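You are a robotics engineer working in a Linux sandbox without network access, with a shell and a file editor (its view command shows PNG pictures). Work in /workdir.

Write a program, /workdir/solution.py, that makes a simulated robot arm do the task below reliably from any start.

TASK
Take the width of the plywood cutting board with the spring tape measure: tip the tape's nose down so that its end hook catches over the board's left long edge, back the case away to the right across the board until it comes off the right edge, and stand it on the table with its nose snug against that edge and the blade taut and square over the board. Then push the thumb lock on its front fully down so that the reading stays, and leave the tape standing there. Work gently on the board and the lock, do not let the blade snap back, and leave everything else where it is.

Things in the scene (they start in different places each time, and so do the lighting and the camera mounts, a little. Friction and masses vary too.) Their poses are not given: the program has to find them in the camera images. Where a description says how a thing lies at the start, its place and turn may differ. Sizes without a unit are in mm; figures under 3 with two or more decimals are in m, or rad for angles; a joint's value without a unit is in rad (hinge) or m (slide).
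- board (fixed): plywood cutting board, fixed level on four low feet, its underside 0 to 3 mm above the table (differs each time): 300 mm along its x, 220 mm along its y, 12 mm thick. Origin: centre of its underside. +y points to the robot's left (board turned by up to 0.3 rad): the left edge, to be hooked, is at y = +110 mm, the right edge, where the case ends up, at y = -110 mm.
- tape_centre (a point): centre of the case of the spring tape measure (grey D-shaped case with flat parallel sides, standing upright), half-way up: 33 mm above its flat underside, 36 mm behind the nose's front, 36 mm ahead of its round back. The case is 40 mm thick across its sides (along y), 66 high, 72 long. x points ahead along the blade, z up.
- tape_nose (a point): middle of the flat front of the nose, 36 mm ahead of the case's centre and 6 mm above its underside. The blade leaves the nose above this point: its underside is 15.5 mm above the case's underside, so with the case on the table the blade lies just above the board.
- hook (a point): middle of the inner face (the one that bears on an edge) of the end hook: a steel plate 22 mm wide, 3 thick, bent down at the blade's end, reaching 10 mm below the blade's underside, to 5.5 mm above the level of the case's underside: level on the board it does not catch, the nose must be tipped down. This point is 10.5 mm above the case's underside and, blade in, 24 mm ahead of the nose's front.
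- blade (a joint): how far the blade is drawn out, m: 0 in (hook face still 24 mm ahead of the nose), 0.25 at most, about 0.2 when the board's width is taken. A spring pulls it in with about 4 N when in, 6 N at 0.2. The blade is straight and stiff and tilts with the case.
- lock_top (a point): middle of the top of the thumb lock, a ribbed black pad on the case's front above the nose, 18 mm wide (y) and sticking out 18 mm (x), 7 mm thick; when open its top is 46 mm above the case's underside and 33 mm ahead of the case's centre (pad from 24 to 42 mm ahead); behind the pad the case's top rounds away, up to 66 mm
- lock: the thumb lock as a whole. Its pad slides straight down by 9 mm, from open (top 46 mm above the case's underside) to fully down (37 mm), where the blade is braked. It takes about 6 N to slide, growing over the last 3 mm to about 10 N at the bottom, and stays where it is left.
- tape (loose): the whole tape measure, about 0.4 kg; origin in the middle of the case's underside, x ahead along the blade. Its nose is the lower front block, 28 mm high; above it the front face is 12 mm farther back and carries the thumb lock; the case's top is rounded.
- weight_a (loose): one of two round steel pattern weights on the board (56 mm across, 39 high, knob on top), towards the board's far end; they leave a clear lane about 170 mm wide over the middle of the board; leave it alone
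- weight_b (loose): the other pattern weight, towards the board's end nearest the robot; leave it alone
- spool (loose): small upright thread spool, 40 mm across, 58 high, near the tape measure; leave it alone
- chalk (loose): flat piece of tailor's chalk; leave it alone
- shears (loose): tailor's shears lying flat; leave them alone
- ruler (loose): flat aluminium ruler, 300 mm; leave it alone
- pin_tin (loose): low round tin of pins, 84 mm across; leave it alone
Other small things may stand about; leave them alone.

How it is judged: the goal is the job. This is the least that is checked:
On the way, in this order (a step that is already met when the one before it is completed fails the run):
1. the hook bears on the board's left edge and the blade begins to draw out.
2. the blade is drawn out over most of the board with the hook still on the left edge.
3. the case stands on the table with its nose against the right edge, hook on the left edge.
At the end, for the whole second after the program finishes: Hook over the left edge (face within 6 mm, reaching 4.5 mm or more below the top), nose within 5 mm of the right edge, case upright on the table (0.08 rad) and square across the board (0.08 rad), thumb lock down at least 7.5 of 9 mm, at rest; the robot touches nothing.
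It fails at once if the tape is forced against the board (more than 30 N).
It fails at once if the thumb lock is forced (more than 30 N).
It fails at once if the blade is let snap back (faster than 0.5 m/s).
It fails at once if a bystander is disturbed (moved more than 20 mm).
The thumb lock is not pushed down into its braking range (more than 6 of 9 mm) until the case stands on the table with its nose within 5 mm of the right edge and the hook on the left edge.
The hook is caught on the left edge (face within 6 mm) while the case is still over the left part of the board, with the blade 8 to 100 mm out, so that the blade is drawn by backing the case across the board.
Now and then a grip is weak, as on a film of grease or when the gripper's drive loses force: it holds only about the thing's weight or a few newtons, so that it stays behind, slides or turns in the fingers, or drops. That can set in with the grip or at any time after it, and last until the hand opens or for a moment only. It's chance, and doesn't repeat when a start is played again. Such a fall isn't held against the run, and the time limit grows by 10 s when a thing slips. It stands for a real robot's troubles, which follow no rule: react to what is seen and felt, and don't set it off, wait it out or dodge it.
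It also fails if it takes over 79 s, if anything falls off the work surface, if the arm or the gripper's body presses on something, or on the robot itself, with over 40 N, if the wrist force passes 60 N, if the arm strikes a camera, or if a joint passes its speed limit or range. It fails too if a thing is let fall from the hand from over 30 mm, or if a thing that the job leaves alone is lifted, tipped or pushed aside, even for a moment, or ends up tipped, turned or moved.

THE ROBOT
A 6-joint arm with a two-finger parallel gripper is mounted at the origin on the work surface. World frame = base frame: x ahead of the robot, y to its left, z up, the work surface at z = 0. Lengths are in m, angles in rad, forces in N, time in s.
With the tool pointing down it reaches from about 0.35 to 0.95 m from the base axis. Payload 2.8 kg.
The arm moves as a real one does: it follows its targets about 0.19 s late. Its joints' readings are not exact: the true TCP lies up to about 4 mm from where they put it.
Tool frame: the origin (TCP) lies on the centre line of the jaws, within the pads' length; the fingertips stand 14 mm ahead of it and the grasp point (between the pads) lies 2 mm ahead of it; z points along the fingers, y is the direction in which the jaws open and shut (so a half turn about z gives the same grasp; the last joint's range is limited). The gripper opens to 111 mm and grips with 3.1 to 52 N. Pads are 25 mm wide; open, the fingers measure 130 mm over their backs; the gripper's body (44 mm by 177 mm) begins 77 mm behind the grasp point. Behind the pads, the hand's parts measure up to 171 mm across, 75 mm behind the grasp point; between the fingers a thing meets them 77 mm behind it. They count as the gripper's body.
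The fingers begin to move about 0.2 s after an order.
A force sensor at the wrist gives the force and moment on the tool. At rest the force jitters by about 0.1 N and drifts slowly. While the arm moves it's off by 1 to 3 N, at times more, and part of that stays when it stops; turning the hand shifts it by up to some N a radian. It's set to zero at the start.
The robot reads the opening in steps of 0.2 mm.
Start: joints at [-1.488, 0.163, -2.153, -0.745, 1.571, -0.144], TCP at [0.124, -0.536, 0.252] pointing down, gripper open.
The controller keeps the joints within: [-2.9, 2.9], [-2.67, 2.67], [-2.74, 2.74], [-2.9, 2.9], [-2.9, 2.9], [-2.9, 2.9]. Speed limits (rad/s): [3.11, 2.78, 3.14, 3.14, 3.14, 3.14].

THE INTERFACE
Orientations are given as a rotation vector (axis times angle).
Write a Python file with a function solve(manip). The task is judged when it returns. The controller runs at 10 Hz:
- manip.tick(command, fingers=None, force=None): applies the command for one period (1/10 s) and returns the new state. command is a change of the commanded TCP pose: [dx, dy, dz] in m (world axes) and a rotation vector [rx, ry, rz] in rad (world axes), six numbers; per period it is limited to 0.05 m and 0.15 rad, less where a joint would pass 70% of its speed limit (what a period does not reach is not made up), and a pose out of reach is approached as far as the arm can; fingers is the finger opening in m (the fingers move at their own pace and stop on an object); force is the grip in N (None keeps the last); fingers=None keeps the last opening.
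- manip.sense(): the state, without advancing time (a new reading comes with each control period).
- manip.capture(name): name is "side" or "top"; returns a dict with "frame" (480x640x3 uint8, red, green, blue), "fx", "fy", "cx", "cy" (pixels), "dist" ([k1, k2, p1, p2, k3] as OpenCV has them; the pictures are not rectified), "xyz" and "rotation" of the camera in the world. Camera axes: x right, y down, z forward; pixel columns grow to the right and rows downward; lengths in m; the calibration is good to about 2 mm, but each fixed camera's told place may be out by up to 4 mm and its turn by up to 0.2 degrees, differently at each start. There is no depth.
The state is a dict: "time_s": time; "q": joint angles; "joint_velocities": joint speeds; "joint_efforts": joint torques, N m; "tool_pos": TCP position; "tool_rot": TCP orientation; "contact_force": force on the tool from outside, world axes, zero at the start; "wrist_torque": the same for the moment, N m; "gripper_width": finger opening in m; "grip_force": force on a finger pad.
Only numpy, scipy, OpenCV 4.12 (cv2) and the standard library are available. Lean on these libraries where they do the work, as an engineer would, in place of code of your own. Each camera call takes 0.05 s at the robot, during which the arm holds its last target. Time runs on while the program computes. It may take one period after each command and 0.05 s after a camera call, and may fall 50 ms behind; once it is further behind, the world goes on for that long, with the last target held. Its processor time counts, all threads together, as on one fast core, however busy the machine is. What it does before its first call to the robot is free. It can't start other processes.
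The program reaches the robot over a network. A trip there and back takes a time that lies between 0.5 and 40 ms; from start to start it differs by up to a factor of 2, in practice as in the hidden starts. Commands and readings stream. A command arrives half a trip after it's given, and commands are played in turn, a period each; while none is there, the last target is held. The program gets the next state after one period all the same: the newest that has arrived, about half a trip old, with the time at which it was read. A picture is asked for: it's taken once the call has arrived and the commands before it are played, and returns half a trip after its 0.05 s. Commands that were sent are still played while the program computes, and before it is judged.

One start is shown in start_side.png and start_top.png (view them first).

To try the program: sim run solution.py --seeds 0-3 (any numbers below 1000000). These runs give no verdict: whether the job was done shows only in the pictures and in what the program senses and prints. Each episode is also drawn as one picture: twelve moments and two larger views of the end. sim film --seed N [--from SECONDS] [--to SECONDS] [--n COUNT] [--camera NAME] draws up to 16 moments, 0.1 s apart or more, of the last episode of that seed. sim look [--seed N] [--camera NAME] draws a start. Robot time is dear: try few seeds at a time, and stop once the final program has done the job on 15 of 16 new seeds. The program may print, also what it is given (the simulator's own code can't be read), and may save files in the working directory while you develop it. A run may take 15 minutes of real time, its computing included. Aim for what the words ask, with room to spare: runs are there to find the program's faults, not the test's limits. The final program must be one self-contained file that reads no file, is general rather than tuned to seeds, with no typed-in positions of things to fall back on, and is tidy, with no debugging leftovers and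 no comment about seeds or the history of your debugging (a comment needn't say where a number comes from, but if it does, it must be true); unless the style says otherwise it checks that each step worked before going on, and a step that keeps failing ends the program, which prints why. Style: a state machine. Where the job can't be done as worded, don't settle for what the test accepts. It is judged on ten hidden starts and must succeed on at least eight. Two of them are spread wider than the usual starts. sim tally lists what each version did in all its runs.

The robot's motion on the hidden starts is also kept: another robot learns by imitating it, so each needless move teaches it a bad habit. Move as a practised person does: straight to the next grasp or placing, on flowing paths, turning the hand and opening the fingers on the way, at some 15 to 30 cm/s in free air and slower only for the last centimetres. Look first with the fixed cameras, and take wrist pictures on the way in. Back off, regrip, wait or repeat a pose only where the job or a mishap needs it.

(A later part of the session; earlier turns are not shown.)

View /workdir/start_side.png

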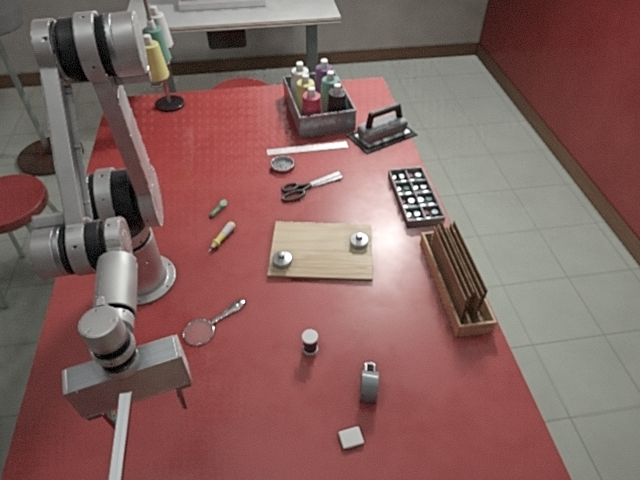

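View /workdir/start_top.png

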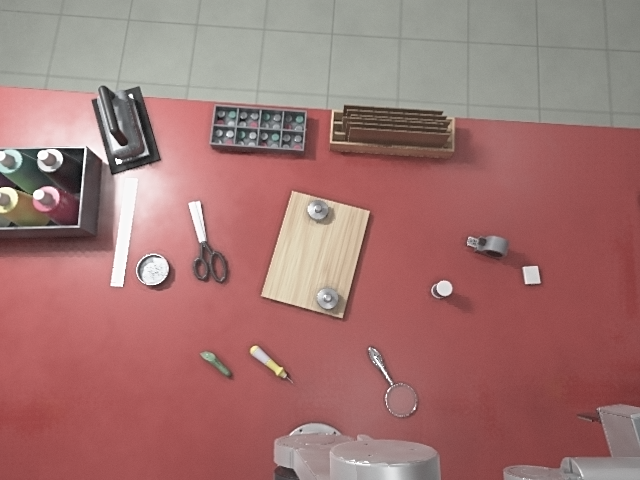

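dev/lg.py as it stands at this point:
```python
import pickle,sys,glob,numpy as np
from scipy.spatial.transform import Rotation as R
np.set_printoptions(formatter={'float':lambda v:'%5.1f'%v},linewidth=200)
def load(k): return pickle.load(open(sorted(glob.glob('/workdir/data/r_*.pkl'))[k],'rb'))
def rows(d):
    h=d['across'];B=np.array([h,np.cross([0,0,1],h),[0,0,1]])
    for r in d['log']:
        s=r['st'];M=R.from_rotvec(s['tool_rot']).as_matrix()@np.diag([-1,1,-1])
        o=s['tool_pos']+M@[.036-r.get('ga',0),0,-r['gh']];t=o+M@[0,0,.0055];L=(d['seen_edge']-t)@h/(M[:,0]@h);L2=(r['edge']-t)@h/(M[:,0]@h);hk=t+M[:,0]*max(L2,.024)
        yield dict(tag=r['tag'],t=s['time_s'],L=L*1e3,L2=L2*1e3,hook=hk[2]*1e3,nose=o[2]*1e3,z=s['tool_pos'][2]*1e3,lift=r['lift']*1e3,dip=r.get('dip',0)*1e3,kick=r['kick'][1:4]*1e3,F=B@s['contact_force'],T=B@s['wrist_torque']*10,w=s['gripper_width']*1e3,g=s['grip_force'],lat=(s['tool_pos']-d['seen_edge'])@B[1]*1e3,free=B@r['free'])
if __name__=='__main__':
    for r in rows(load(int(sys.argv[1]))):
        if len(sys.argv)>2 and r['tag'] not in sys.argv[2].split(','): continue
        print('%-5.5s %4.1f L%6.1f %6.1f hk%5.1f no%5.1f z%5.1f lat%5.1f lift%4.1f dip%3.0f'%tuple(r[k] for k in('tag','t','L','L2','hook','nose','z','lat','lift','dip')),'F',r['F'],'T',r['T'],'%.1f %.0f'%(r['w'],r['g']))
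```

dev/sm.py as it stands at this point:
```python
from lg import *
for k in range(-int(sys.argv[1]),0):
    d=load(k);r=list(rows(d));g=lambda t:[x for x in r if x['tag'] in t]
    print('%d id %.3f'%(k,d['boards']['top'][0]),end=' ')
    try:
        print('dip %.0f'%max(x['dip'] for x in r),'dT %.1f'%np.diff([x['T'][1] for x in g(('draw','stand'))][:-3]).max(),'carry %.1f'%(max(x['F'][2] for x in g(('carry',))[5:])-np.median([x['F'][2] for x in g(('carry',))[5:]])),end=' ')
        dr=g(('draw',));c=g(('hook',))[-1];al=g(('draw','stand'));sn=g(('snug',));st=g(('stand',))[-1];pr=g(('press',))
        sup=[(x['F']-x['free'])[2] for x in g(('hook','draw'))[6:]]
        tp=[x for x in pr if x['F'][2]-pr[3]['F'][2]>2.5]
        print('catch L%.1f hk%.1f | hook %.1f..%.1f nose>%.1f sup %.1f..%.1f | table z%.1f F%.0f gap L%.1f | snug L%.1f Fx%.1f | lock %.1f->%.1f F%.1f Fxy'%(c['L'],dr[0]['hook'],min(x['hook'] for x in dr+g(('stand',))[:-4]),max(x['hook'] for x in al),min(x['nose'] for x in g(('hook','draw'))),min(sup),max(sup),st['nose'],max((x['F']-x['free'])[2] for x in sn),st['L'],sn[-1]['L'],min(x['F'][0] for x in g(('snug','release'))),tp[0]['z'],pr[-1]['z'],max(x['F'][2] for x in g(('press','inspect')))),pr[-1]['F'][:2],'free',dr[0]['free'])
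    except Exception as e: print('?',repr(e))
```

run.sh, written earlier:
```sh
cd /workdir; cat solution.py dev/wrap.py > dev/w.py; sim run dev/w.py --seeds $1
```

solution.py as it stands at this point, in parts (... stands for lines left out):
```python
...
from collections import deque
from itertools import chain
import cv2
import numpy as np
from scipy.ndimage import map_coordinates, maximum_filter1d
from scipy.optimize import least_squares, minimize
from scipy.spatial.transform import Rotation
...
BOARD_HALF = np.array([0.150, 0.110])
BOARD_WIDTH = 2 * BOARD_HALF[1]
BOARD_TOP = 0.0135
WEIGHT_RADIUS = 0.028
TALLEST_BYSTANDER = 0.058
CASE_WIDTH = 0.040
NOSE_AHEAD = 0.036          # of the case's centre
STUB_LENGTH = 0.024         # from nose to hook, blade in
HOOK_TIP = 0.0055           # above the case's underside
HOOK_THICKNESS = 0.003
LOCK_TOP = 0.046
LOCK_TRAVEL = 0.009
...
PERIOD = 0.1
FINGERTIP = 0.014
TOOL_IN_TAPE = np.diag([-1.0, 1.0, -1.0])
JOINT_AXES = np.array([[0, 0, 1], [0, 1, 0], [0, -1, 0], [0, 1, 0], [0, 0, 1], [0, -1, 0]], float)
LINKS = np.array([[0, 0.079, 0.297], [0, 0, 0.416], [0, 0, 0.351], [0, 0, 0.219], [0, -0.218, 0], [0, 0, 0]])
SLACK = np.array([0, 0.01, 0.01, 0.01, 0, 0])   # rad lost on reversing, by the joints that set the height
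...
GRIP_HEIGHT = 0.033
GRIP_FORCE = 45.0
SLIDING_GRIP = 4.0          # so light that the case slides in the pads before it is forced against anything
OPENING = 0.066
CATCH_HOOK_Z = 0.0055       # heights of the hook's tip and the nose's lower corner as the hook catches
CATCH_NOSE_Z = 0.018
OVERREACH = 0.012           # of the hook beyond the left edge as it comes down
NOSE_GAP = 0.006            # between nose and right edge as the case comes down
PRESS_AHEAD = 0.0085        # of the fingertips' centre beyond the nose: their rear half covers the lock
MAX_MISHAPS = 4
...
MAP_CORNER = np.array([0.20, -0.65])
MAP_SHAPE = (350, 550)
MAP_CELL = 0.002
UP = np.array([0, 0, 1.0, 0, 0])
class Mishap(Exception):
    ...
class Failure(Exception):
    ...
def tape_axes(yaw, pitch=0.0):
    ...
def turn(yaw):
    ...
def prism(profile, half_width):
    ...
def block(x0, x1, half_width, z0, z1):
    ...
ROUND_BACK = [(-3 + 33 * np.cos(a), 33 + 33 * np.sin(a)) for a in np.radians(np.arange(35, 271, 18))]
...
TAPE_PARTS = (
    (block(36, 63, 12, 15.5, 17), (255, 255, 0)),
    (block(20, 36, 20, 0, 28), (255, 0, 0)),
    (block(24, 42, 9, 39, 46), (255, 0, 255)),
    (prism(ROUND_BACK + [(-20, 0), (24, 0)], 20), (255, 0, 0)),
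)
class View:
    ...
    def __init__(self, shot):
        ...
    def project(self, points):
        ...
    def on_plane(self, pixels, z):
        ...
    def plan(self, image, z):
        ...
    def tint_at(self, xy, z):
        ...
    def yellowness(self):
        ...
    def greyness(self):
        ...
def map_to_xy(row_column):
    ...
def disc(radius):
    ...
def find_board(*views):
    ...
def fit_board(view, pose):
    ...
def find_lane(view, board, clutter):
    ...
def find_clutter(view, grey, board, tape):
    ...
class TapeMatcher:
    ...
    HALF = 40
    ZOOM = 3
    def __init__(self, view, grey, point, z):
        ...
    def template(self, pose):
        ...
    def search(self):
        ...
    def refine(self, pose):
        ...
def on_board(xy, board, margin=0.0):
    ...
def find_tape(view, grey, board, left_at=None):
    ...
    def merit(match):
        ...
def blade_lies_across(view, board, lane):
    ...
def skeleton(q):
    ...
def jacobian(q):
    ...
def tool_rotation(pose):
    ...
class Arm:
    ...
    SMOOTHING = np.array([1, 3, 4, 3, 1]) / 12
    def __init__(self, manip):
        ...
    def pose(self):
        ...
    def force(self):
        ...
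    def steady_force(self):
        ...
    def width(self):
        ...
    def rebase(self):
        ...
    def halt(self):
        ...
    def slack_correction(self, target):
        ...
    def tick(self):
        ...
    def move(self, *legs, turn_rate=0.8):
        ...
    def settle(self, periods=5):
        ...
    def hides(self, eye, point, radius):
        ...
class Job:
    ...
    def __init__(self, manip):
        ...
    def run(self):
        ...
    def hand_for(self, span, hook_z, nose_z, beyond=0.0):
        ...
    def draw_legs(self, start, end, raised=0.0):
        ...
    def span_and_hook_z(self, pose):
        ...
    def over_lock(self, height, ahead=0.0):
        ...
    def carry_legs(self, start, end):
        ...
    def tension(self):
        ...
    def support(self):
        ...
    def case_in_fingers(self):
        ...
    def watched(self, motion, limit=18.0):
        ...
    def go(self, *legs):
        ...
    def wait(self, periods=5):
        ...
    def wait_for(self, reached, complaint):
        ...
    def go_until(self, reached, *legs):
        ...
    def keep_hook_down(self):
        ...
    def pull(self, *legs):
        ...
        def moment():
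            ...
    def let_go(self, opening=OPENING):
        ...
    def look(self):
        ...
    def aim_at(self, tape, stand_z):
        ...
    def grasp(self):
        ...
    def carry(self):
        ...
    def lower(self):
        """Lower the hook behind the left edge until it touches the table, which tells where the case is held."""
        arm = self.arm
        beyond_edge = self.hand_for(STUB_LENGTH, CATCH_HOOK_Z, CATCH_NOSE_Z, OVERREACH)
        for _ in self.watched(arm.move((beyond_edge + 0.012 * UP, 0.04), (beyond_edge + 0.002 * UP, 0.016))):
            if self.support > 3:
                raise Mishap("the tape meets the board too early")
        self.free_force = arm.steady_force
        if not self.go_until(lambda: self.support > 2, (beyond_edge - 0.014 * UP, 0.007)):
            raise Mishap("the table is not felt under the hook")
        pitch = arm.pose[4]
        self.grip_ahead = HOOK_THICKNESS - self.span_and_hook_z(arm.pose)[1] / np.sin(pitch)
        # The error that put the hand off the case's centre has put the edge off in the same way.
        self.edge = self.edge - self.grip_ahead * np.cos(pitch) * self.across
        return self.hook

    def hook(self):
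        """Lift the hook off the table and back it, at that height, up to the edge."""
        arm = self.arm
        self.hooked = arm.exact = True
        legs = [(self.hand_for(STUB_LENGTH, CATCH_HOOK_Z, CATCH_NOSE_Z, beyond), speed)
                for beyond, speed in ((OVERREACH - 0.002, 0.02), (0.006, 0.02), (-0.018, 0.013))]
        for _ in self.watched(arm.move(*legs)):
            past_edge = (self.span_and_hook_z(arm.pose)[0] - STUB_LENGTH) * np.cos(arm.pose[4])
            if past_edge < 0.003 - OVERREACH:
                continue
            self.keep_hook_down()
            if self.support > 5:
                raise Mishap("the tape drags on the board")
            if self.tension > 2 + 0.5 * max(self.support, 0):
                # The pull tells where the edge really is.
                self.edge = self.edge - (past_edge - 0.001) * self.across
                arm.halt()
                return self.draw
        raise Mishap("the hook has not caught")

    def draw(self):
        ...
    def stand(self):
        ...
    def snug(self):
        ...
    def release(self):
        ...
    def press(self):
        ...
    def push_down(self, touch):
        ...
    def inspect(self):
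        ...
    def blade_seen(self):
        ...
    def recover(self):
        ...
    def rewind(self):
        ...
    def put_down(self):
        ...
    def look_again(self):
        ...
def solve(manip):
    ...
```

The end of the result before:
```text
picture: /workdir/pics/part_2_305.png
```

```bash
cd /workdir && python3 dev/lg.py -1 hook,draw,recover | awk '$2>9.3 && $2<17.5'; python3 dev/lg.py -1 lower,hook | awk '$2>20' | tail -32; sim film --seed 303 --from 8 --to 9.5 --n 2 >/dev/null
```

View /workdir/pics/part_2_305.png

```bash
cd /workdir && ls pics/film_*_303.png
```

```text
hook   9.4 L  23.3   22.4 hk  5.8 no 18.4 z 67.6 lat -0.4 lift-0.6 dip  0 F [ -0.5  -0.1  -3.8] T [ -0.1 -10.3  -0.1] 39.8 45
hook   9.5 L  25.3   24.5 hk  5.0 no 17.8 z 67.0 lat -0.1 lift-0.6 dip  0 F [ -0.2  -0.0  -3.9] T [ -0.1 -10.5   0.0] 39.8 45
hook   9.6 L  27.2   26.3 hk  3.5 no 17.6 z 66.8 lat -0.1 lift-0.6 dip  0 F [ -0.2   0.3  -3.8] T [ -0.0 -10.5  -0.0] 39.8 45
hook   9.7 L  29.0   28.1 hk  2.3 no 17.6 z 66.9 lat -0.1 lift-0.5 dip  0 F [ -0.5   0.1  -3.7] T [ -0.1 -10.3  -0.1] 39.8 45
hook   9.8 L  30.8   29.9 hk  1.1 no 17.7 z 67.0 lat -0.1 lift-0.4 dip  0 F [ -0.1   0.0  -4.0] T [ -0.0 -10.4   0.1] 39.8 45
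hook   9.9 L  32.5   31.6 hk  0.0 no 17.8 z 67.0 lat -0.0 lift-0.3 dip  0 F [  1.5   0.2  -4.4] T [ -0.0 -14.3  -0.1] 39.8 45
hook  10.0 L  33.9   33.1 hk -0.9 no 17.8 z 67.0 lat -0.0 lift-0.3 dip  0 F [  1.8   0.1  -4.2] T [ -0.2 -14.5   0.0] 39.8 45
hook  10.1 L  35.9   35.0 hk -2.1 no 18.0 z 67.2 lat -0.0 lift-0.2 dip  0 F [  1.6   0.3  -4.2] T [ -0.1 -14.4  -0.1] 39.8 45
hook  10.2 L  37.7   36.8 hk -3.3 no 18.1 z 67.3 lat -0.0 lift-0.2 dip  0 F [  1.8   0.3  -4.1] T [ -0.1 -14.7  -0.0] 39.8 45
hook  10.3 L  39.6   38.7 hk -4.5 no 18.1 z 67.4 lat -0.0 lift-0.1 dip  0 F [  1.7   0.2  -4.4] T [  0.0 -14.7  -0.0] 39.8 45
hook  10.4 L  41.4   40.5 hk -5.7 no 18.2 z 67.4 lat -0.0 lift-0.1 dip  0 F [  1.9   0.3  -4.2] T [ -0.2 -14.8  -0.0] 39.8 45
draw  10.5 L  43.2   27.1 hk  3.5 no 18.2 z 67.5 lat -0.0 lift-0.1 dip  1 F [  1.6  -0.0  -4.3] T [ -0.2 -14.7   0.2] 39.8 45
draw  10.6 L  43.7   27.6 hk  3.1 no 18.2 z 67.4 lat  0.0 lift 0.1 dip  1 F [  1.7  -0.3  -4.0] T [ -0.8 -14.0   0.2] 39.8 45
draw  10.7 L  43.6   27.6 hk  3.4 no 18.4 z 67.6 lat -0.2 lift 0.2 dip  1 F [  1.7  -0.1  -4.0] T [ -0.0 -13.6   0.1] 39.8 45
draw  10.8 L  42.8   26.9 hk  4.5 no 18.8 z 68.0 lat -0.2 lift 0.4 dip  1 F [ -0.2  -0.1  -3.8] T [  0.0 -10.6  -0.1] 39.8 45
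draw  10.9 L  42.5   26.9 hk  5.6 no 19.5 z 68.6 lat -0.4 lift 0.4 dip  1 F [ -0.4  -0.2  -3.6] T [ -0.2 -10.0   0.1] 39.8 45
draw  11.0 L  42.6   27.3 hk  6.1 no 19.6 z 68.7 lat -0.5 lift 0.4 dip  1 F [  1.6  -0.1  -4.0] T [ -0.3 -13.8   0.0] 39.8 45
draw  11.1 L  43.1   28.1 hk  5.9 no 19.4 z 68.3 lat -0.3 lift 0.2 dip  1 F [  2.4  -0.1  -4.3] T [ -0.3 -14.7  -0.0] 39.8 45
draw  11.2 L  43.8   29.1 hk  5.8 no 19.2 z 68.0 lat -0.2 lift 0.2 dip  1 F [  2.7  -0.0  -4.5] T [ -0.2 -14.7   0.0] 39.8 45
draw  11.3 L  44.6   30.2 hk  5.7 no 19.2 z 67.8 lat -0.1 lift 0.1 dip  1 F [  2.2   0.4  -4.7] T [ -0.1 -14.9  -0.0] 39.8 45
draw  11.4 L  45.5   31.3 hk  5.7 no 19.2 z 67.6 lat -0.1 lift 0.0 dip  1 F [  2.7   0.0  -4.7] T [ -0.1 -15.0  -0.0] 39.8 45
draw  11.5 L  47.2   33.2 hk  5.5 no 19.4 z 67.6 lat -0.3 lift-0.0 dip  1 F [  0.2  -0.0  -3.0] T [ -0.2  -8.4   0.2] 39.8 45
recov 11.6 L  48.6   34.8 hk  5.1 no 19.1 z 67.1 lat -0.1 lift-0.0 dip  1 F [ -0.8   0.2  -3.5] T [  0.0  -7.6  -0.0] 39.8 45
recov 11.7 L  49.8   36.0 hk  4.3 no 19.0 z 66.9 lat -0.0 lift-0.0 dip  1 F [  0.2  -1.1  -2.8] T [ -1.5  -8.1   1.0] 39.8 45
recov 11.8 L  51.8   37.8 hk  1.5 no 17.8 z 66.0 lat  1.0 lift 0.1 dip  1 F [ -1.6   0.5  -1.1] T [  0.4  -4.9  -0.3] 39.8 45
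recov 11.9 L  50.0   35.8 hk  3.1 no 18.9 z 67.2 lat -0.3 lift 0.4 dip  1 F [ -0.3  -0.3  -4.0] T [ -0.2  -8.7  -0.0] 39.8 45
recov 12.0 L  48.8   34.4 hk  5.4 no 21.1 z 69.6 lat -1.5 lift 0.6 dip  1 F [ -0.8   0.3  -3.6] T [ -0.2  -8.6  -0.0] 39.8 45
recov 12.1 L  47.8   33.2 hk  7.0 no 22.7 z 71.5 lat -2.0 lift 0.6 dip  1 F [ -0.2   0.6  -3.5] T [ -0.3  -8.9   0.0] 39.8 45
recov 12.2 L  47.3   32.4 hk  7.3 no 23.2 z 72.1 lat -1.8 lift 0.5 dip  1 F [ -0.4   0.3  -3.6] T [ -0.1  -9.1  -0.0] 39.8 45
recov 12.3 L  46.7   31.5 hk  7.0 no 23.1 z 72.1 lat -1.5 lift 0.3 dip  1 F [ -0.5   0.1  -3.6] T [ -0.1  -9.5   0.0] 39.8 45
recov 12.4 L  46.0   30.5 hk  6.6 no 22.6 z 71.8 lat -1.1 lift 0.1 dip  1 F [ -0.4  -0.3  -3.0] T [ -0.1  -9.6  -0.1] 39.8 45
recov 12.5 L  45.4   29.6 hk  6.1 no 22.1 z 71.3 lat -0.9 lift-0.0 dip  1 F [ -0.5  -0.0  -3.7] T [ -0.0  -9.9   0.1] 39.8 45
recov 12.6 L  44.8   28.7 hk  5.7 no 21.6 z 70.8 lat -0.7 lift-0.1 dip  1 F [ -0.3  -0.1  -3.7] T [ -0.1 -10.3   0.0] 39.8 45
recov 12.7 L  44.3   27.8 hk  5.3 no 21.2 z 70.4 lat -0.5 lift-0.2 dip  1 F [ -0.2   0.3  -3.8] T [ -0.0 -10.6  -0.1] 39.8 45
recov 12.8 L  43.7   26.9 hk  5.2 no 20.8 z 70.1 lat -0.3 lift-0.2 dip  1 F [ -0.1   0.1  -3.4] T [ -0.1 -10.9  -0.1] 39.8 45
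recov 12.9 L  42.8   25.6 hk  5.4 no 20.6 z 69.8 lat -0.2 lift-0.2 dip  1 F [ -0.4   0.3  -3.6] T [ -0.2 -11.0  -0.0] 39.8 45
recov 13.0 L  41.3   23.8 hk  6.3 no 20.5 z 69.7 lat -0.2 lift-0.1 dip  1 F [ -0.4   0.3  -3.7] T [ -0.1 -11.2   0.0] 39.8 45
recov 13.1 L  38.8   21.2 hk  6.3 no 20.7 z 69.9 lat -0.5 lift-0.2 dip  1 F [ -0.5  -0.1  -3.9] T [  0.1 -11.4  -0.0] 39.8 45
recov 13.2 L  36.1   18.4 hk  6.5 no 21.0 z 70.1 lat -0.7 lift-0.3 dip  1 F [ -0.2   0.2  -3.6] T [ -0.2 -11.2   0.1] 39.8 45
recov 13.3 L  33.6   15.9 hk  6.5 no 21.0 z 70.2 lat -0.8 lift-0.3 dip  1 F [ -0.2   0.0  -3.5] T [ -0.0 -11.1  -0.0] 39.8 45
recov 13.4 L  31.9   14.1 hk  6.5 no 21.0 z 70.2 lat -0.8 lift-0.4 dip  1 F [ -0.1   0.0  -3.5] T [ -0.1 -11.4  -0.1] 39.8 45
recov 13.5 L  31.6   13.8 hk  6.8 no 21.3 z 70.5 lat -0.9 lift-0.4 dip  1 F [ -0.3   0.1  -3.7] T [  0.1 -11.5  -0.1] 39.8 45
recov 13.6 L  31.3   13.5 hk  8.7 no 23.2 z 72.3 lat -1.3 lift-0.4 dip  1 F [ -0.3  -0.1  -4.3] T [ -0.1 -11.6   0.0] 39.8 45
recov 13.7 L  30.6   12.9 hk 14.2 no 28.7 z 77.8 lat -2.2 lift-0.4 dip  1 F [ -0.1   0.4  -5.0] T [  0.4 -11.9  -0.4] 39.8 45
recov 13.8 L  28.2   10.8 hk 23.2 no 37.4 z 86.6 lat -3.5 lift-0.4 dip  1 F [  1.2  -0.8  -2.8] T [ -0.9 -11.0   1.0] 39.8 45
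recov 13.9 L  30.2   13.3 hk 29.8 no 43.4 z 92.6 lat -1.1 lift-0.4 dip  1 F [ -0.3   0.7  -3.8] T [  0.6 -10.8  -0.5] 39.8 45
recov 14.0 L  31.1   15.1 hk 35.2 no 47.7 z 96.9 lat -1.7 lift-0.4 dip  1 F [ -0.2  -0.2  -3.5] T [ -0.3 -10.0   0.2] 39.8 45
recov 14.1 L  32.4   17.3 hk 38.0 no 49.0 z 98.0 lat -1.9 lift-0.4 dip  1 F [  0.2   1.0  -3.9] T [ -0.2  -9.5   0.0] 39.8 45
recov 14.2 L  33.9   19.7 hk 40.3 no 49.7 z 98.1 lat -2.6 lift-0.4 dip  1 F [  0.1   0.2  -3.4] T [ -0.3  -8.3   0.1] 39.8 45
recov 14.3 L  35.9   22.3 hk 40.4 no 48.0 z 95.6 lat -2.4 lift-0.4 dip  1 F [ -0.7   0.3  -4.0] T [ -0.2  -7.4   0.0] 39.8 45
recov 14.4 L  37.9   24.9 hk 39.9 no 46.0 z 92.5 lat -2.1 lift-0.4 dip  1 F [  0.2   0.3  -4.2] T [ -0.1  -6.5   0.0] 39.8 45
recov 14.5 L  40.0   27.5 hk 39.6 no 44.6 z 89.7 lat -2.0 lift-0.4 dip  1 F [  0.4  -0.0  -3.8] T [ -0.0  -5.5  -0.1] 39.8 45
recov 14.6 L  42.4   30.2 hk 40.1 no 43.7 z 87.1 lat -2.0 lift-0.4 dip  1 F [ -0.3   0.2  -3.1] T [ -0.0  -4.2   0.0] 39.8 45
recov 14.7 L  45.1   33.2 hk 41.2 no 43.1 z 84.5 lat -2.0 lift-0.4 dip  1 F [ -0.8   0.1  -3.8] T [ -0.3  -3.0   0.1] 40.0 4
recov 14.8 L  48.2   36.5 hk 42.7 no 42.6 z 82.0 lat -2.1 lift-0.4 dip  1 F [ -0.4   0.2  -4.2] T [ -0.1  -1.8  -0.0] 40.0 4
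recov 14.9 L  51.4   39.7 hk 44.0 no 42.0 z 79.4 lat -2.4 lift-0.4 dip  1 F [ -0.7   0.6  -4.0] T [  0.0  -0.7  -0.0] 40.0 4
recov 15.0 L  53.9   42.3 hk 44.1 no 40.6 z 76.7 lat -2.7 lift-0.4 dip  1 F [ -0.7  -0.1  -3.9] T [  0.1   0.1   0.1] 40.0 4
recov 15.1 L  55.0   43.4 hk 42.9 no 38.3 z 73.6 lat -2.9 lift-0.4 dip  1 F [ -0.4   0.1  -3.5] T [ -0.2   0.1  -0.0] 40.0 4
recov 15.2 L  55.2   43.6 hk 39.0 no 34.0 z 68.9 lat -2.0 lift-0.4 dip  1 F [ -0.6   0.3  -3.4] T [ -0.1   0.2   0.1] 40.0 4
recov 15.3 L  55.0   43.4 hk 34.4 no 29.1 z 63.8 lat -0.8 lift-0.4 dip  1 F [ -0.5   0.2  -4.1] T [ -0.1   0.1   0.0] 40.0 4
recov 15.4 L  54.9   43.3 hk 30.5 no 25.1 z 59.8 lat -0.1 lift-0.4 dip  1 F [ -0.3  -0.1  -4.2] T [ -0.1   0.1  -0.0] 40.0 4
recov 15.5 L  54.9   43.3 hk 27.2 no 21.8 z 56.4 lat  0.3 lift-0.4 dip  1 F [ -0.2  -0.2  -4.0] T [ -0.1   0.2   0.0] 40.0 4
recov 15.6 L  54.8   43.1 hk 24.4 no 18.9 z 53.5 lat  0.6 lift-0.4 dip  1 F [  1.3  -0.1  -0.2] T [ -0.3  -2.4   0.0] 40.0 4
recov 15.7 L  54.7   43.1 hk 21.1 no 15.7 z 50.2 lat  1.2 lift-0.4 dip  1 F [  0.5  -0.2  -1.9] T [ -0.7  -0.9   0.2] 40.0 4
recov 15.8 L  54.8   43.2 hk 18.6 no 13.1 z 47.7 lat  1.6 lift-0.4 dip  1 F [ -0.0   2.1   8.4] T [  4.0  -0.6   0.3] 40.0 4
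recov 15.9 L  54.9   43.3 hk 16.9 no 11.5 z 46.0 lat  1.6 lift-0.4 dip  1 F [ -0.2  -4.1   8.3] T [ -9.2  -0.1   0.3] 40.0 4
recov 16.0 L  54.9   43.3 hk 16.5 no 11.1 z 45.6 lat  1.7 lift-0.4 dip  1 F [ -0.4  -4.0   8.0] T [ -9.4   0.3  -0.0] 40.0 4
recov 16.1 L  54.9   43.2 hk 16.4 no 11.0 z 45.5 lat  1.8 lift-0.4 dip  1 F [ -0.4  -0.5   0.9] T [ -0.6   0.2  -0.1] 45.7 0
recov 16.2 L  54.8   43.1 hk 16.3 no 10.8 z 45.4 lat  2.4 lift 0.0 dip  0 F [ -0.2   0.3  -0.1] T [  0.0  -0.1   0.0] 57.2 0
recov 16.3 L  54.9   43.3 hk 17.5 no 12.0 z 46.6 lat  1.7 lift 0.0 dip  0 F [ -0.2   0.1   0.1] T [ -0.1  -0.0   0.1] 64.7 0
recov 16.4 L  54.9   43.3 hk 19.1 no 13.6 z 48.2 lat  1.4 lift 0.0 dip  0 F [ -0.3   0.2  -0.2] T [ -0.0  -0.1   0.0] 65.9 0
recov 16.5 L  55.0   43.4 hk 24.2 no 18.8 z 53.3 lat  0.9 lift 0.0 dip  0 F [ -0.3   0.6  -0.3] T [ -0.0   0.0   0.1] 65.9 0
recov 16.6 L  55.3   43.7 hk 35.0 no 29.5 z 64.1 lat -0.7 lift 0.0 dip  0 F [  0.1   0.1  -0.2] T [ -0.0   0.1  -0.0] 65.9 0
lower 23.2 L   8.2    8.2 hk 15.1 no 27.7 z 77.5 lat  1.5 lift 0.0 dip  0 F [ -0.4   0.3  -3.6] T [ -0.0 -10.5  -0.0] 39.8 45
lower 23.3 L   8.0    8.0 hk 13.9 no 26.5 z 76.3 lat  1.0 lift 0.0 dip  0 F [ -0.0   0.3  -3.7] T [ -0.0 -10.5  -0.1] 39.8 45
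lower 23.4 L   7.9    7.9 hk 12.7 no 25.2 z 75.1 lat  0.6 lift 0.0 dip  0 F [ -0.2   0.1  -3.4] T [ -0.3 -10.5  -0.1] 39.8 45
lower 23.5 L   7.8    7.8 hk 11.2 no 23.7 z 73.6 lat  0.4 lift 0.0 dip  0 F [ -0.4   0.7  -4.0] T [  0.4 -10.6  -0.5] 39.8 45
lower 23.6 L   7.5    7.5 hk  9.9 no 22.4 z 72.3 lat -0.2 lift 0.0 dip  0 F [ -0.3  -0.2  -3.3] T [ -0.3 -10.4   0.2] 39.8 45
lower 23.7 L   7.5    7.5 hk  8.6 no 21.1 z 70.9 lat -0.2 lift 0.0 dip  0 F [ -0.2   0.1  -3.6] T [ -0.0 -10.6   0.0] 39.8 45
lower 23.8 L   7.5    7.5 hk  7.6 no 20.1 z 69.9 lat -0.2 lift 0.0 dip  0 F [ -0.2  -0.0  -3.7] T [ -0.2 -10.6  -0.1] 39.8 45
lower 23.9 L   7.5    7.5 hk  6.8 no 19.3 z 69.2 lat -0.2 lift 0.0 dip  0 F [ -0.4  -0.1  -3.6] T [ -0.2 -10.6  -0.1] 39.8 45
lower 24.0 L   7.5    7.5 hk  6.1 no 18.7 z 68.5 lat -0.3 lift 0.0 dip  0 F [ -0.3  -0.0  -3.5] T [ -0.2 -10.4   0.1] 39.8 45
lower 24.1 L   7.5    7.5 hk  5.4 no 18.0 z 67.8 lat -0.3 lift 0.0 dip  0 F [ -0.2  -0.2  -3.7] T [ -0.1 -10.5   0.0] 39.8 45
lower 24.2 L   7.5    7.5 hk  4.7 no 17.2 z 67.0 lat -0.2 lift 0.0 dip  0 F [ -0.2   0.1  -3.7] T [ -0.0 -10.4  -0.0] 39.8 45
lower 24.3 L   7.5    7.5 hk  4.0 no 16.5 z 66.3 lat -0.2 lift 0.0 dip  0 F [ -0.1   0.0  -3.7] T [ -0.2 -10.4  -0.1] 39.8 45
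lower 24.4 L   7.5    7.5 hk  3.2 no 15.8 z 65.6 lat -0.1 lift 0.0 dip  0 F [ -0.3  -0.2  -3.6] T [ -0.1 -10.4   0.0] 39.8 45
lower 24.5 L   7.7    7.7 hk  2.6 no 15.1 z 65.0 lat -0.2 lift 0.0 dip  0 F [ -0.3  -0.2  -3.9] T [ -0.2 -10.2   0.1] 39.8 45
lower 24.6 L   7.8    7.8 hk  1.9 no 14.4 z 64.3 lat -0.1 lift 0.0 dip  0 F [ -0.1   0.1  -3.8] T [  0.1 -10.4  -0.0] 39.8 45
lower 24.7 L   7.8    7.8 hk  1.2 no 13.8 z 63.6 lat -0.1 lift 0.0 dip  0 F [ -0.7   0.6  -0.9] T [  0.9  -6.2  -0.4] 39.8 45
hook  24.8 L   9.3    8.1 hk  1.8 no 14.4 z 63.4 lat -0.4 lift 0.0 dip  0 F [  0.5   3.8   7.8] T [  7.4   2.4  -4.5] 39.8 45
hook  24.9 L   9.3    8.1 hk  1.8 no 14.3 z 63.3 lat -0.5 lift 0.0 dip  0 F [  0.8   4.0   8.4] T [  7.5   2.5  -4.8] 39.8 45
hook  25.0 L   9.3    8.1 hk  1.8 no 14.3 z 63.3 lat -0.5 lift 0.0 dip  0 F [  0.7   4.0   8.3] T [  7.5   2.5  -4.6] 39.8 45
hook  25.1 L   9.1    7.9 hk  2.3 no 14.9 z 63.9 lat -0.7 lift 0.0 dip  0 F [ -0.4   0.3  -3.9] T [ -0.0 -10.4  -0.0] 39.8 45
hook  25.2 L   9.1    7.9 hk  4.0 no 16.6 z 65.6 lat -1.4 lift 0.0 dip  0 F [ -0.3   0.2  -4.0] T [  0.1 -10.7  -0.1] 39.8 45
hook  25.3 L  10.1    8.9 hk  6.6 no 19.1 z 68.1 lat -2.9 lift 0.0 dip  0 F [ -0.4  -0.1  -3.4] T [ -0.1 -10.2   0.1] 39.8 45
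hook  25.4 L  12.3   11.1 hk  7.2 no 19.7 z 68.7 lat -3.1 lift 0.0 dip  0 F [ -0.3   0.1  -4.2] T [ -0.1 -10.4   0.1] 39.8 45
hook  25.5 L  15.4   14.2 hk  6.6 no 19.1 z 68.1 lat -1.2 lift 0.0 dip  0 F [ -0.5   0.5  -4.1] T [  0.1 -10.3  -0.2] 39.8 45
hook  25.6 L  17.3   16.2 hk  7.3 no 19.8 z 68.8 lat -1.2 lift-0.1 dip  0 F [ -0.2  -0.1  -3.7] T [ -0.1 -10.4  -0.0] 39.8 45
hook  25.7 L  19.6   18.4 hk  7.5 no 20.0 z 69.0 lat -1.3 lift-0.3 dip  0 F [ -0.4   0.2  -3.2] T [ -0.2 -10.3   0.1] 39.8 45
hook  25.8 L  21.8   20.6 hk  6.5 no 19.0 z 68.0 lat -0.7 lift-0.5 dip  0 F [ -0.5   0.5  -3.6] T [ -0.2 -10.5   0.0] 39.8 45
hook  25.9 L  23.9   22.8 hk  5.5 no 18.1 z 67.1 lat -0.2 lift-0.6 dip  0 F [ -0.2   0.2  -3.6] T [ -0.2 -10.4  -0.2] 39.8 45
hook  26.0 L  25.9   24.7 hk  4.6 no 17.6 z 66.6 lat  0.0 lift-0.7 dip  0 F [ -0.5   0.3  -3.5] T [ -0.1 -10.5   0.0] 39.8 45
hook  26.1 L  27.7   26.5 hk  3.3 no 17.5 z 66.5 lat  0.0 lift-0.6 dip  0 F [ -0.2   0.3  -3.7] T [ -0.2 -10.4   0.1] 39.8 45
hook  26.2 L  29.5   28.3 hk  2.1 no 17.6 z 66.6 lat  0.0 lift-0.5 dip  0 F [ -0.2   0.1  -3.6] T [ -0.1 -10.5   0.0] 39.8 45
hook  26.3 L  30.7   29.5 hk  1.3 no 17.6 z 66.6 lat -0.0 lift-0.4 dip  0 F [  4.5   0.5  -4.5] T [  0.4 -20.8  -0.2] 39.8 45
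```

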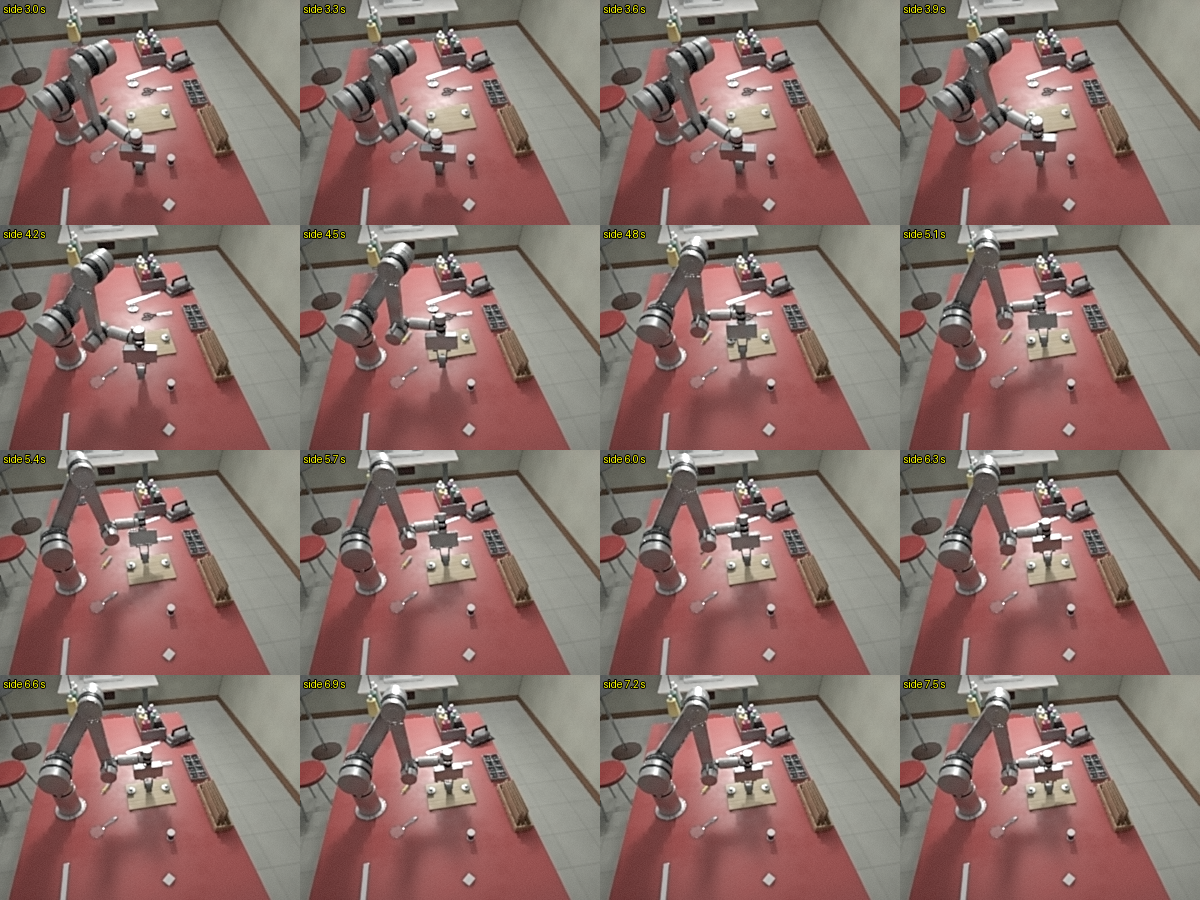

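```text
pics/film_72_303.png
pics/film_77_303.png
```

```bash
cd /workdir && python3 - <<'E'
s=open('solution.py').read()
def rep(a,b):
    global s
    assert s.count(a)==1,a
    s=s.replace(a,b)
rep("self.support > 2, (beyond_edge - 0.014 * UP, 0.007)","self.support > 1.5, (beyond_edge - 0.014 * UP, 0.005)")
rep("(beyond_edge + 0.002 * UP, 0.016)","(beyond_edge + 0.001 * UP, 0.016)")
rep("for _ in self.watched(arm.move(*legs)):\n            past_edge","for _ in self.watched(arm.move(*legs), limit=30.0):\n            past_edge")
open('solution.py','w').write(s)
E
bash dev/run.sh 303,305 | grep -v drawn; python3 dev/sm.py 2; for k in 1 2; do python3 dev/lg.py -$k lower | tail -3; python3 dev/lg.py -$k hook 2>/dev/null| head -4; python3 dev/lg.py -$k carry | awk '{print $2, $(NF-10),$(NF-9),$(NF-8),$(NF-7)}' | tr '\n' '|'; done
```

```text
seed 303: ran (23.7 s, 0.26 s of it while the program computed)
  peaks (forces smoothed over 0.04 s; joint_speed as a share of its limit): {'wrist_N': 17.8, 'joint_speed': 0.33}
  printed:
    The tape stands locked at the right edge, its blade across the board.
    id 0.458 board [ 0.458 -0.083 -0.138] pick [ 0.559 -0.437  0.033  1.334  0.   ] lane -0.032 ahead 0.6
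seed 305: ran (22.05 s, 0.24 s of it while the program computed)
  peaks (forces smoothed over 0.04 s; joint_speed as a share of its limit): {'wrist_N': 17.07, 'joint_speed': 0.31}
  printed:
    The tape stands locked at the right edge, its blade across the board.
    id 0.505 board [0.505 0.033 0.028] pick [ 0.392 -0.323  0.033  1.346  0.   ] lane -0.002 ahead -2.4
2 run
-2 id 0.505 dip 19 dT 2.1 carry 1.8 catch L23.5 hk3.0 | hook 0.7..8.1 nose>14.4 sup -1.2..2.5 | table z-0.6 F12 gap L224.9 | snug L219.5 Fx-7.3 | lock 61.6->52.7 F17.1 Fxy [  1.9  -0.7] free [ -0.1  -0.0  -4.7]
-1 id 0.458 dip 15 dT 2.0 carry 1.7 catch L32.0 hk3.6 | hook 0.6..5.3 nose>14.4 sup -1.6..2.2 | table z-2.0 F12 gap L229.6 | snug L225.4 Fx-7.9 | lock 61.5->52.2 F17.9 Fxy [ -1.0  -3.8] free [ -0.1   0.3  -3.7]
lower  8.1 L   7.9    7.9 hk  2.6 no 15.1 z 65.0 lat  0.0 lift 0.0 dip  0 F [ -0.2   0.1  -3.7] T [ -0.0 -10.4  -0.0] 39.8 45
lower  8.2 L   8.0    8.0 hk  2.1 no 14.6 z 64.5 lat  0.1 lift 0.0 dip  0 F [ -0.1   0.1  -3.7] T [ -0.1 -10.5   0.1] 39.8 45
lower  8.3 L   8.0    8.0 hk  1.6 no 14.2 z 64.0 lat  0.0 lift 0.0 dip  0 F [ -0.6   1.0  -0.1] T [  1.4  -5.5  -0.8] 39.8 45
hook   8.4 L   8.6    8.0 hk  1.9 no 14.4 z 63.8 lat -0.2 lift 0.0 dip  0 F [ -0.1   3.5   6.8] T [  6.0   2.0  -4.0] 39.8 45
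hook   8.5 L   8.6    8.0 hk  1.9 no 14.4 z 63.8 lat -0.2 lift 0.0 dip  0 F [ -0.2   3.4   7.0] T [  5.8   2.3  -3.8] 39.8 45
hook   8.6 L   8.6    8.0 hk  1.9 no 14.4 z 63.8 lat -0.2 lift 0.0 dip  0 F [ -0.3   3.4   7.1] T [  5.9   2.2  -3.8] 39.8 45
hook   8.7 L   8.5    7.9 hk  2.1 no 14.6 z 64.0 lat -0.3 lift 0.0 dip  0 F [  0.0   1.1  -1.8] T [  1.0  -8.6  -0.6] 39.8 45
3.7 [ 1.2 2.6 5.5]|3.8 [ 1.2 2.5 5.3]|3.9 [ 0.6 1.7 3.9]|4.0 [ -0.9 0.6 -5.9]|4.1 [ -1.3 -0.5 -4.0]|4.2 [ -1.6 -0.6 -2.5]|4.3 [ -1.1 0.4 -4.2]|4.4 [ -1.1 0.1 -3.2]|4.5 [ -1.0 0.2 -4.3]|4.6 [ -0.1 -0.1 -4.3]|4.7 [ 0.4 -1.1 -4.2]|4.8 [ -0.9 -0.3 -4.2]|4.9 [ -0.7 -0.6 -3.9]|5.0 [ 0.3 -0.3 -4.4]|5.1 [ -0.3 0.5 -4.4]|5.2 [ 0.2 0.1 -3.1]|5.3 [ -0.0 -0.2 -3.8]|5.4 [ -0.7 -0.2 -4.1]|5.5 [ -0.6 -0.1 -3.3]|5.6 [ -0.5 -0.4 -2.7]|5.7 [ -0.4 0.7 -4.5]|5.8 [ -0.2 0.0 -2.6]|5.9 [ -0.8 -0.3 -4.5]|lower  7.2 L   8.0    8.0 hk  4.6 no 17.1 z 67.0 lat -0.0 lift 0.0 dip  0 F [  0.0  -0.0  -4.3] T [ -0.0 -10.9   0.1] 39.8 45
lower  7.3 L   8.0    8.0 hk  4.1 no 16.6 z 66.5 lat -0.0 lift 0.0 dip  0 F [ -0.0   0.1  -4.3] T [ -0.1 -10.7   0.0] 39.8 45
lower  7.4 L   8.1    8.1 hk  3.7 no 16.2 z 66.2 lat -0.2 lift 0.0 dip  0 F [  0.1   0.5  -2.0] T [  1.0  -8.4  -0.4] 39.8 45
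hook   7.5 L   5.8    8.2 hk  1.9 no 14.4 z 65.9 lat -0.4 lift 0.0 dip  0 F [ -0.2   1.0   1.0] T [  1.9  -4.8  -1.0] 39.8 45
hook   7.6 L   5.8    8.2 hk  1.8 no 14.4 z 65.9 lat -0.4 lift 0.0 dip  0 F [ -0.3   1.1   0.9] T [  2.3  -4.9  -1.2] 39.8 45
hook   7.7 L   5.8    8.2 hk  1.9 no 14.4 z 66.0 lat -0.4 lift 0.0 dip  0 F [ -0.1   1.3   0.2] T [  2.2  -5.7  -1.2] 39.8 45
hook   7.8 L   5.7    8.1 hk  2.8 no 15.3 z 66.9 lat -0.4 lift 0.0 dip  0 F [ -0.1   0.4  -4.6] T [  0.1 -11.1  -0.2] 39.8 45
3.3 [ 2.6 1.8 8.1]|3.4 [ 2.7 1.7 7.9]|3.5 [ -0.4 -0.5 -4.2]|3.6 [ -0.2 0.6 -5.7]|3.7 [ -1.0 0.6 -4.7]|3.8 [ -1.0 -0.0 -2.5]|3.9 [ -0.5 -0.8 -5.1]|4.0 [ -2.1 0.4 -3.7]|4.1 [ -1.7 0.2 -2.7]|4.2 [ -1.0 -0.1 -4.2]|4.3 [ 0.5 0.2 -3.7]|4.4 [ 0.1 0.0 -4.6]|4.5 [ 0.8 0.4 -4.2]|4.6 [ 0.6 0.2 -4.5]|4.7 [ -0.0 -1.0 -4.5]|4.8 [ -0.7 1.1 -4.5]|4.9 [ -0.2 0.3 -3.9]|5.0 [ 0.0 0.4 -5.0]|5.1 [ 0.4 0.2 -5.0]|5.2 [ 0.4 0.4 -4.3]|5.3 [ 0.4 0.2 -5.2]|5.4 [ -0.4 0.2 -4.4]|
```

```bash
cd /workdir && sim run solution.py --seeds 400-403 | grep -v drawn; sim run solution.py --seeds 404-407 | grep -v drawn
```

```text
seed 400: ran (22.37 s, 0.28 s of it while the program computed)
  peaks (forces smoothed over 0.04 s; joint_speed as a share of its limit): {'wrist_N': 15.7, 'joint_speed': 0.27}
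  printed:
    The tape stands locked at the right edge, its blade across the board.
seed 401: ran (23.82 s, 0.24 s of it while the program computed)
  peaks (forces smoothed over 0.04 s; joint_speed as a share of its limit): {'wrist_N': 19.7, 'joint_speed': 0.23}
  printed:
    The tape stands locked at the right edge, its blade across the board.
seed 402: ran (23.71 s, 0.22 s of it while the program computed)
  peaks (forces smoothed over 0.04 s; joint_speed as a share of its limit): {'wrist_N': 17.92, 'joint_speed': 0.47}
  printed:
    The tape stands locked at the right edge, its blade across the board.
seed 403: ran (22.93 s, 0.34 s of it while the program computed)
  peaks (forces smoothed over 0.04 s; joint_speed as a share of its limit): {'wrist_N': 17.86, 'joint_speed': 0.32}
  printed:
    The tape stands locked at the right edge, its blade across the board.
4 run
seed 404: ran (22.34 s, 0.24 s of it while the program computed)
  peaks (forces smoothed over 0.04 s; joint_speed as a share of its limit): {'wrist_N': 18.38, 'joint_speed': 0.3}
  printed:
    The tape stands locked at the right edge, its blade across the board.
seed 405: ran (23.6 s, 0.29 s of it while the program computed)
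  peaks (forces smoothed over 0.04 s; joint_speed as a share of its limit): {'wrist_N': 17.56, 'joint_speed': 0.35}
  printed:
    The tape stands locked at the right edge, its blade across the board.
seed 406: ran (22.16 s, 0.26 s of it while the program computed)
  peaks (forces smoothed over 0.04 s; joint_speed as a share of its limit): {'wrist_N': 17.75, 'joint_speed': 0.36}
  printed:
    The tape stands locked at the right edge, its blade across the board.
seed 407: ran (22.02 s, 0.23 s of it while the program computed)
  peaks (forces smoothed over 0.04 s; joint_speed as a share of its limit): {'wrist_N': 15.52, 'joint_speed': 0.28}
  printed:
    The tape stands locked at the right edge, its blade across the board.
4 run
```

```bash
cd /workdir && sim run solution.py --seeds 408-411 | grep -v drawn; sim run solution.py --seeds 412-415 | grep -v drawn; sim tally | tail -4; python3 - <<'E'
import cv2,glob,numpy as np
T=[]
for s in range(400,416):
    f=sorted(glob.glob(f'pics/film_*_{s}.png'))
    if not f: T.append(np.zeros((280,364,3),np.uint8));continue
    im=cv2.imread(f[-1])
    t=cv2.resize(im[820:1020,770:1030],(364,280),interpolation=cv2.INTER_CUBIC);cv2.putText(t,str(s),(4,18),0,.6,(0,255,255),2);T.append(t)
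cv2.imwrite('pics/ends.png',np.vstack([np.hstack(T[i:i+4]) for i in range(0,16,4)]))
E
```

View /workdir/pics/ends.png

```text
seed 408: ran (23.05 s, 0.27 s of it while the program computed)
  peaks (forces smoothed over 0.04 s; joint_speed as a share of its limit): {'wrist_N': 15.56, 'joint_speed': 0.33}
  printed:
    The tape stands locked at the right edge, its blade across the board.
seed 409: ran (23.07 s, 0.27 s of it while the program computed)
  peaks (forces smoothed over 0.04 s; joint_speed as a share of its limit): {'wrist_N': 18.0, 'joint_speed': 0.23}
  printed:
    The tape stands locked at the right edge, its blade across the board.
seed 410: ran (38.21 s, 0.48 s of it while the program computed)
  peaks (forces smoothed over 0.04 s; joint_speed as a share of its limit): {'wrist_N': 18.73, 'joint_speed': 0.35}
  printed:
    hook: the hook has not caught
    The tape stands locked at the right edge, its blade across the board.
seed 411: ran (23.27 s, 0.28 s of it while the program computed)
  peaks (forces smoothed over 0.04 s; joint_speed as a share of its limit): {'wrist_N': 17.26, 'joint_speed': 0.32}
  printed:
    The tape stands locked at the right edge, its blade across the board.
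4 run
seed 412: ran (23.56 s, 0.25 s of it while the program computed)
  peaks (forces smoothed over 0.04 s; joint_speed as a share of its limit): {'wrist_N': 15.76, 'joint_speed': 0.3}
  printed:
    The tape stands locked at the right edge, its blade across the board.
seed 413: ran (22.82 s, 0.33 s of it while the program computed)
  peaks (forces smoothed over 0.04 s; joint_speed as a share of its limit): {'wrist_N': 15.71, 'joint_speed': 0.42}
  printed:
    The tape stands locked at the right edge, its blade across the board.
seed 414: ran (28.87 s, 0.4 s of it while the program computed)
  peaks (forces smoothed over 0.04 s; joint_speed as a share of its limit): {'wrist_N': 17.11, 'joint_speed': 0.38}
  printed:
    carry: the grip has gone weak
    The tape stands locked at the right edge, its blade across the board.
seed 415: ran (22.17 s, 0.26 s of it while the program computed)
  peaks (forces smoothed over 0.04 s; joint_speed as a share of its limit): {'wrist_N': 15.91, 'joint_speed': 0.38}
  printed:
    The tape stands locked at the right edge, its blade across the board.
4 run
version 14, solution.py: 9 runs, on seeds 212,300-307; peak wrist force 24 N, highest fall 0 mm, largest shift of a thing to be left alone 0 mm
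version 15, dev/w.py: 1 runs, on seeds 303; peak wrist force 18 N, highest fall 0 mm, largest shift of a thing to be left alone 0 mm
version 16, dev/w.py: 2 runs, on seeds 303,305; peak wrist force 18 N, highest fall 0 mm, largest shift of a thing to be left alone 0 mm
version 17, solution.py as it stands: 16 runs, on seeds 400-415; peak wrist force 20 N, highest fall 0 mm, largest shift of a thing to be left alone 0 mm
```

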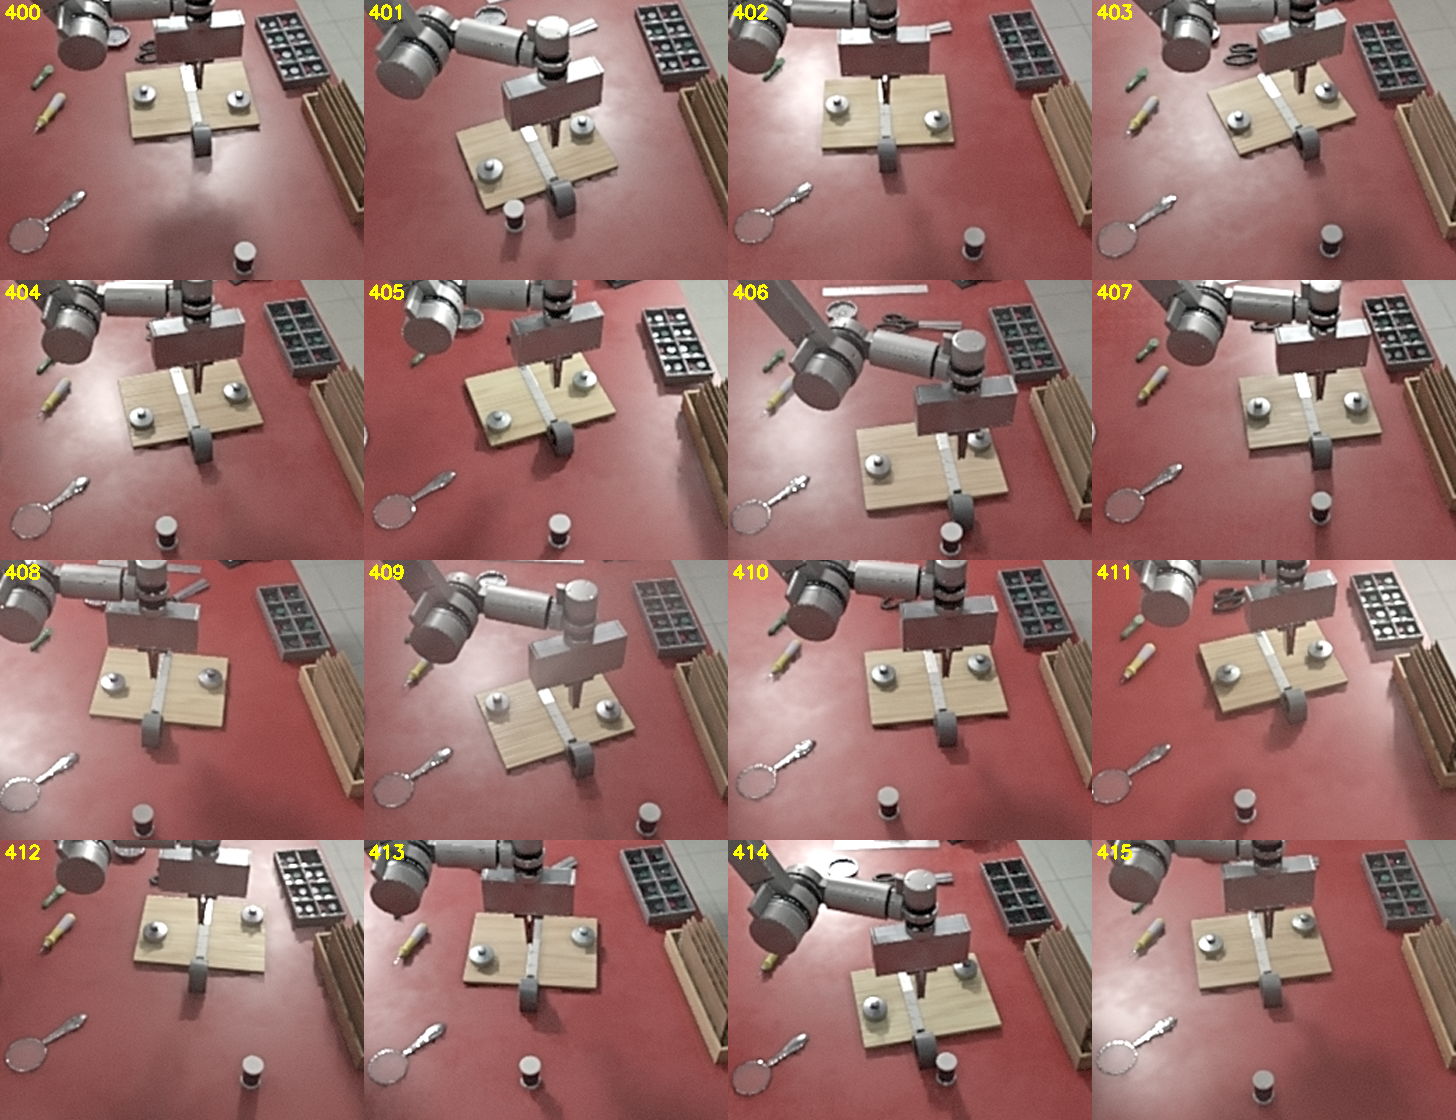

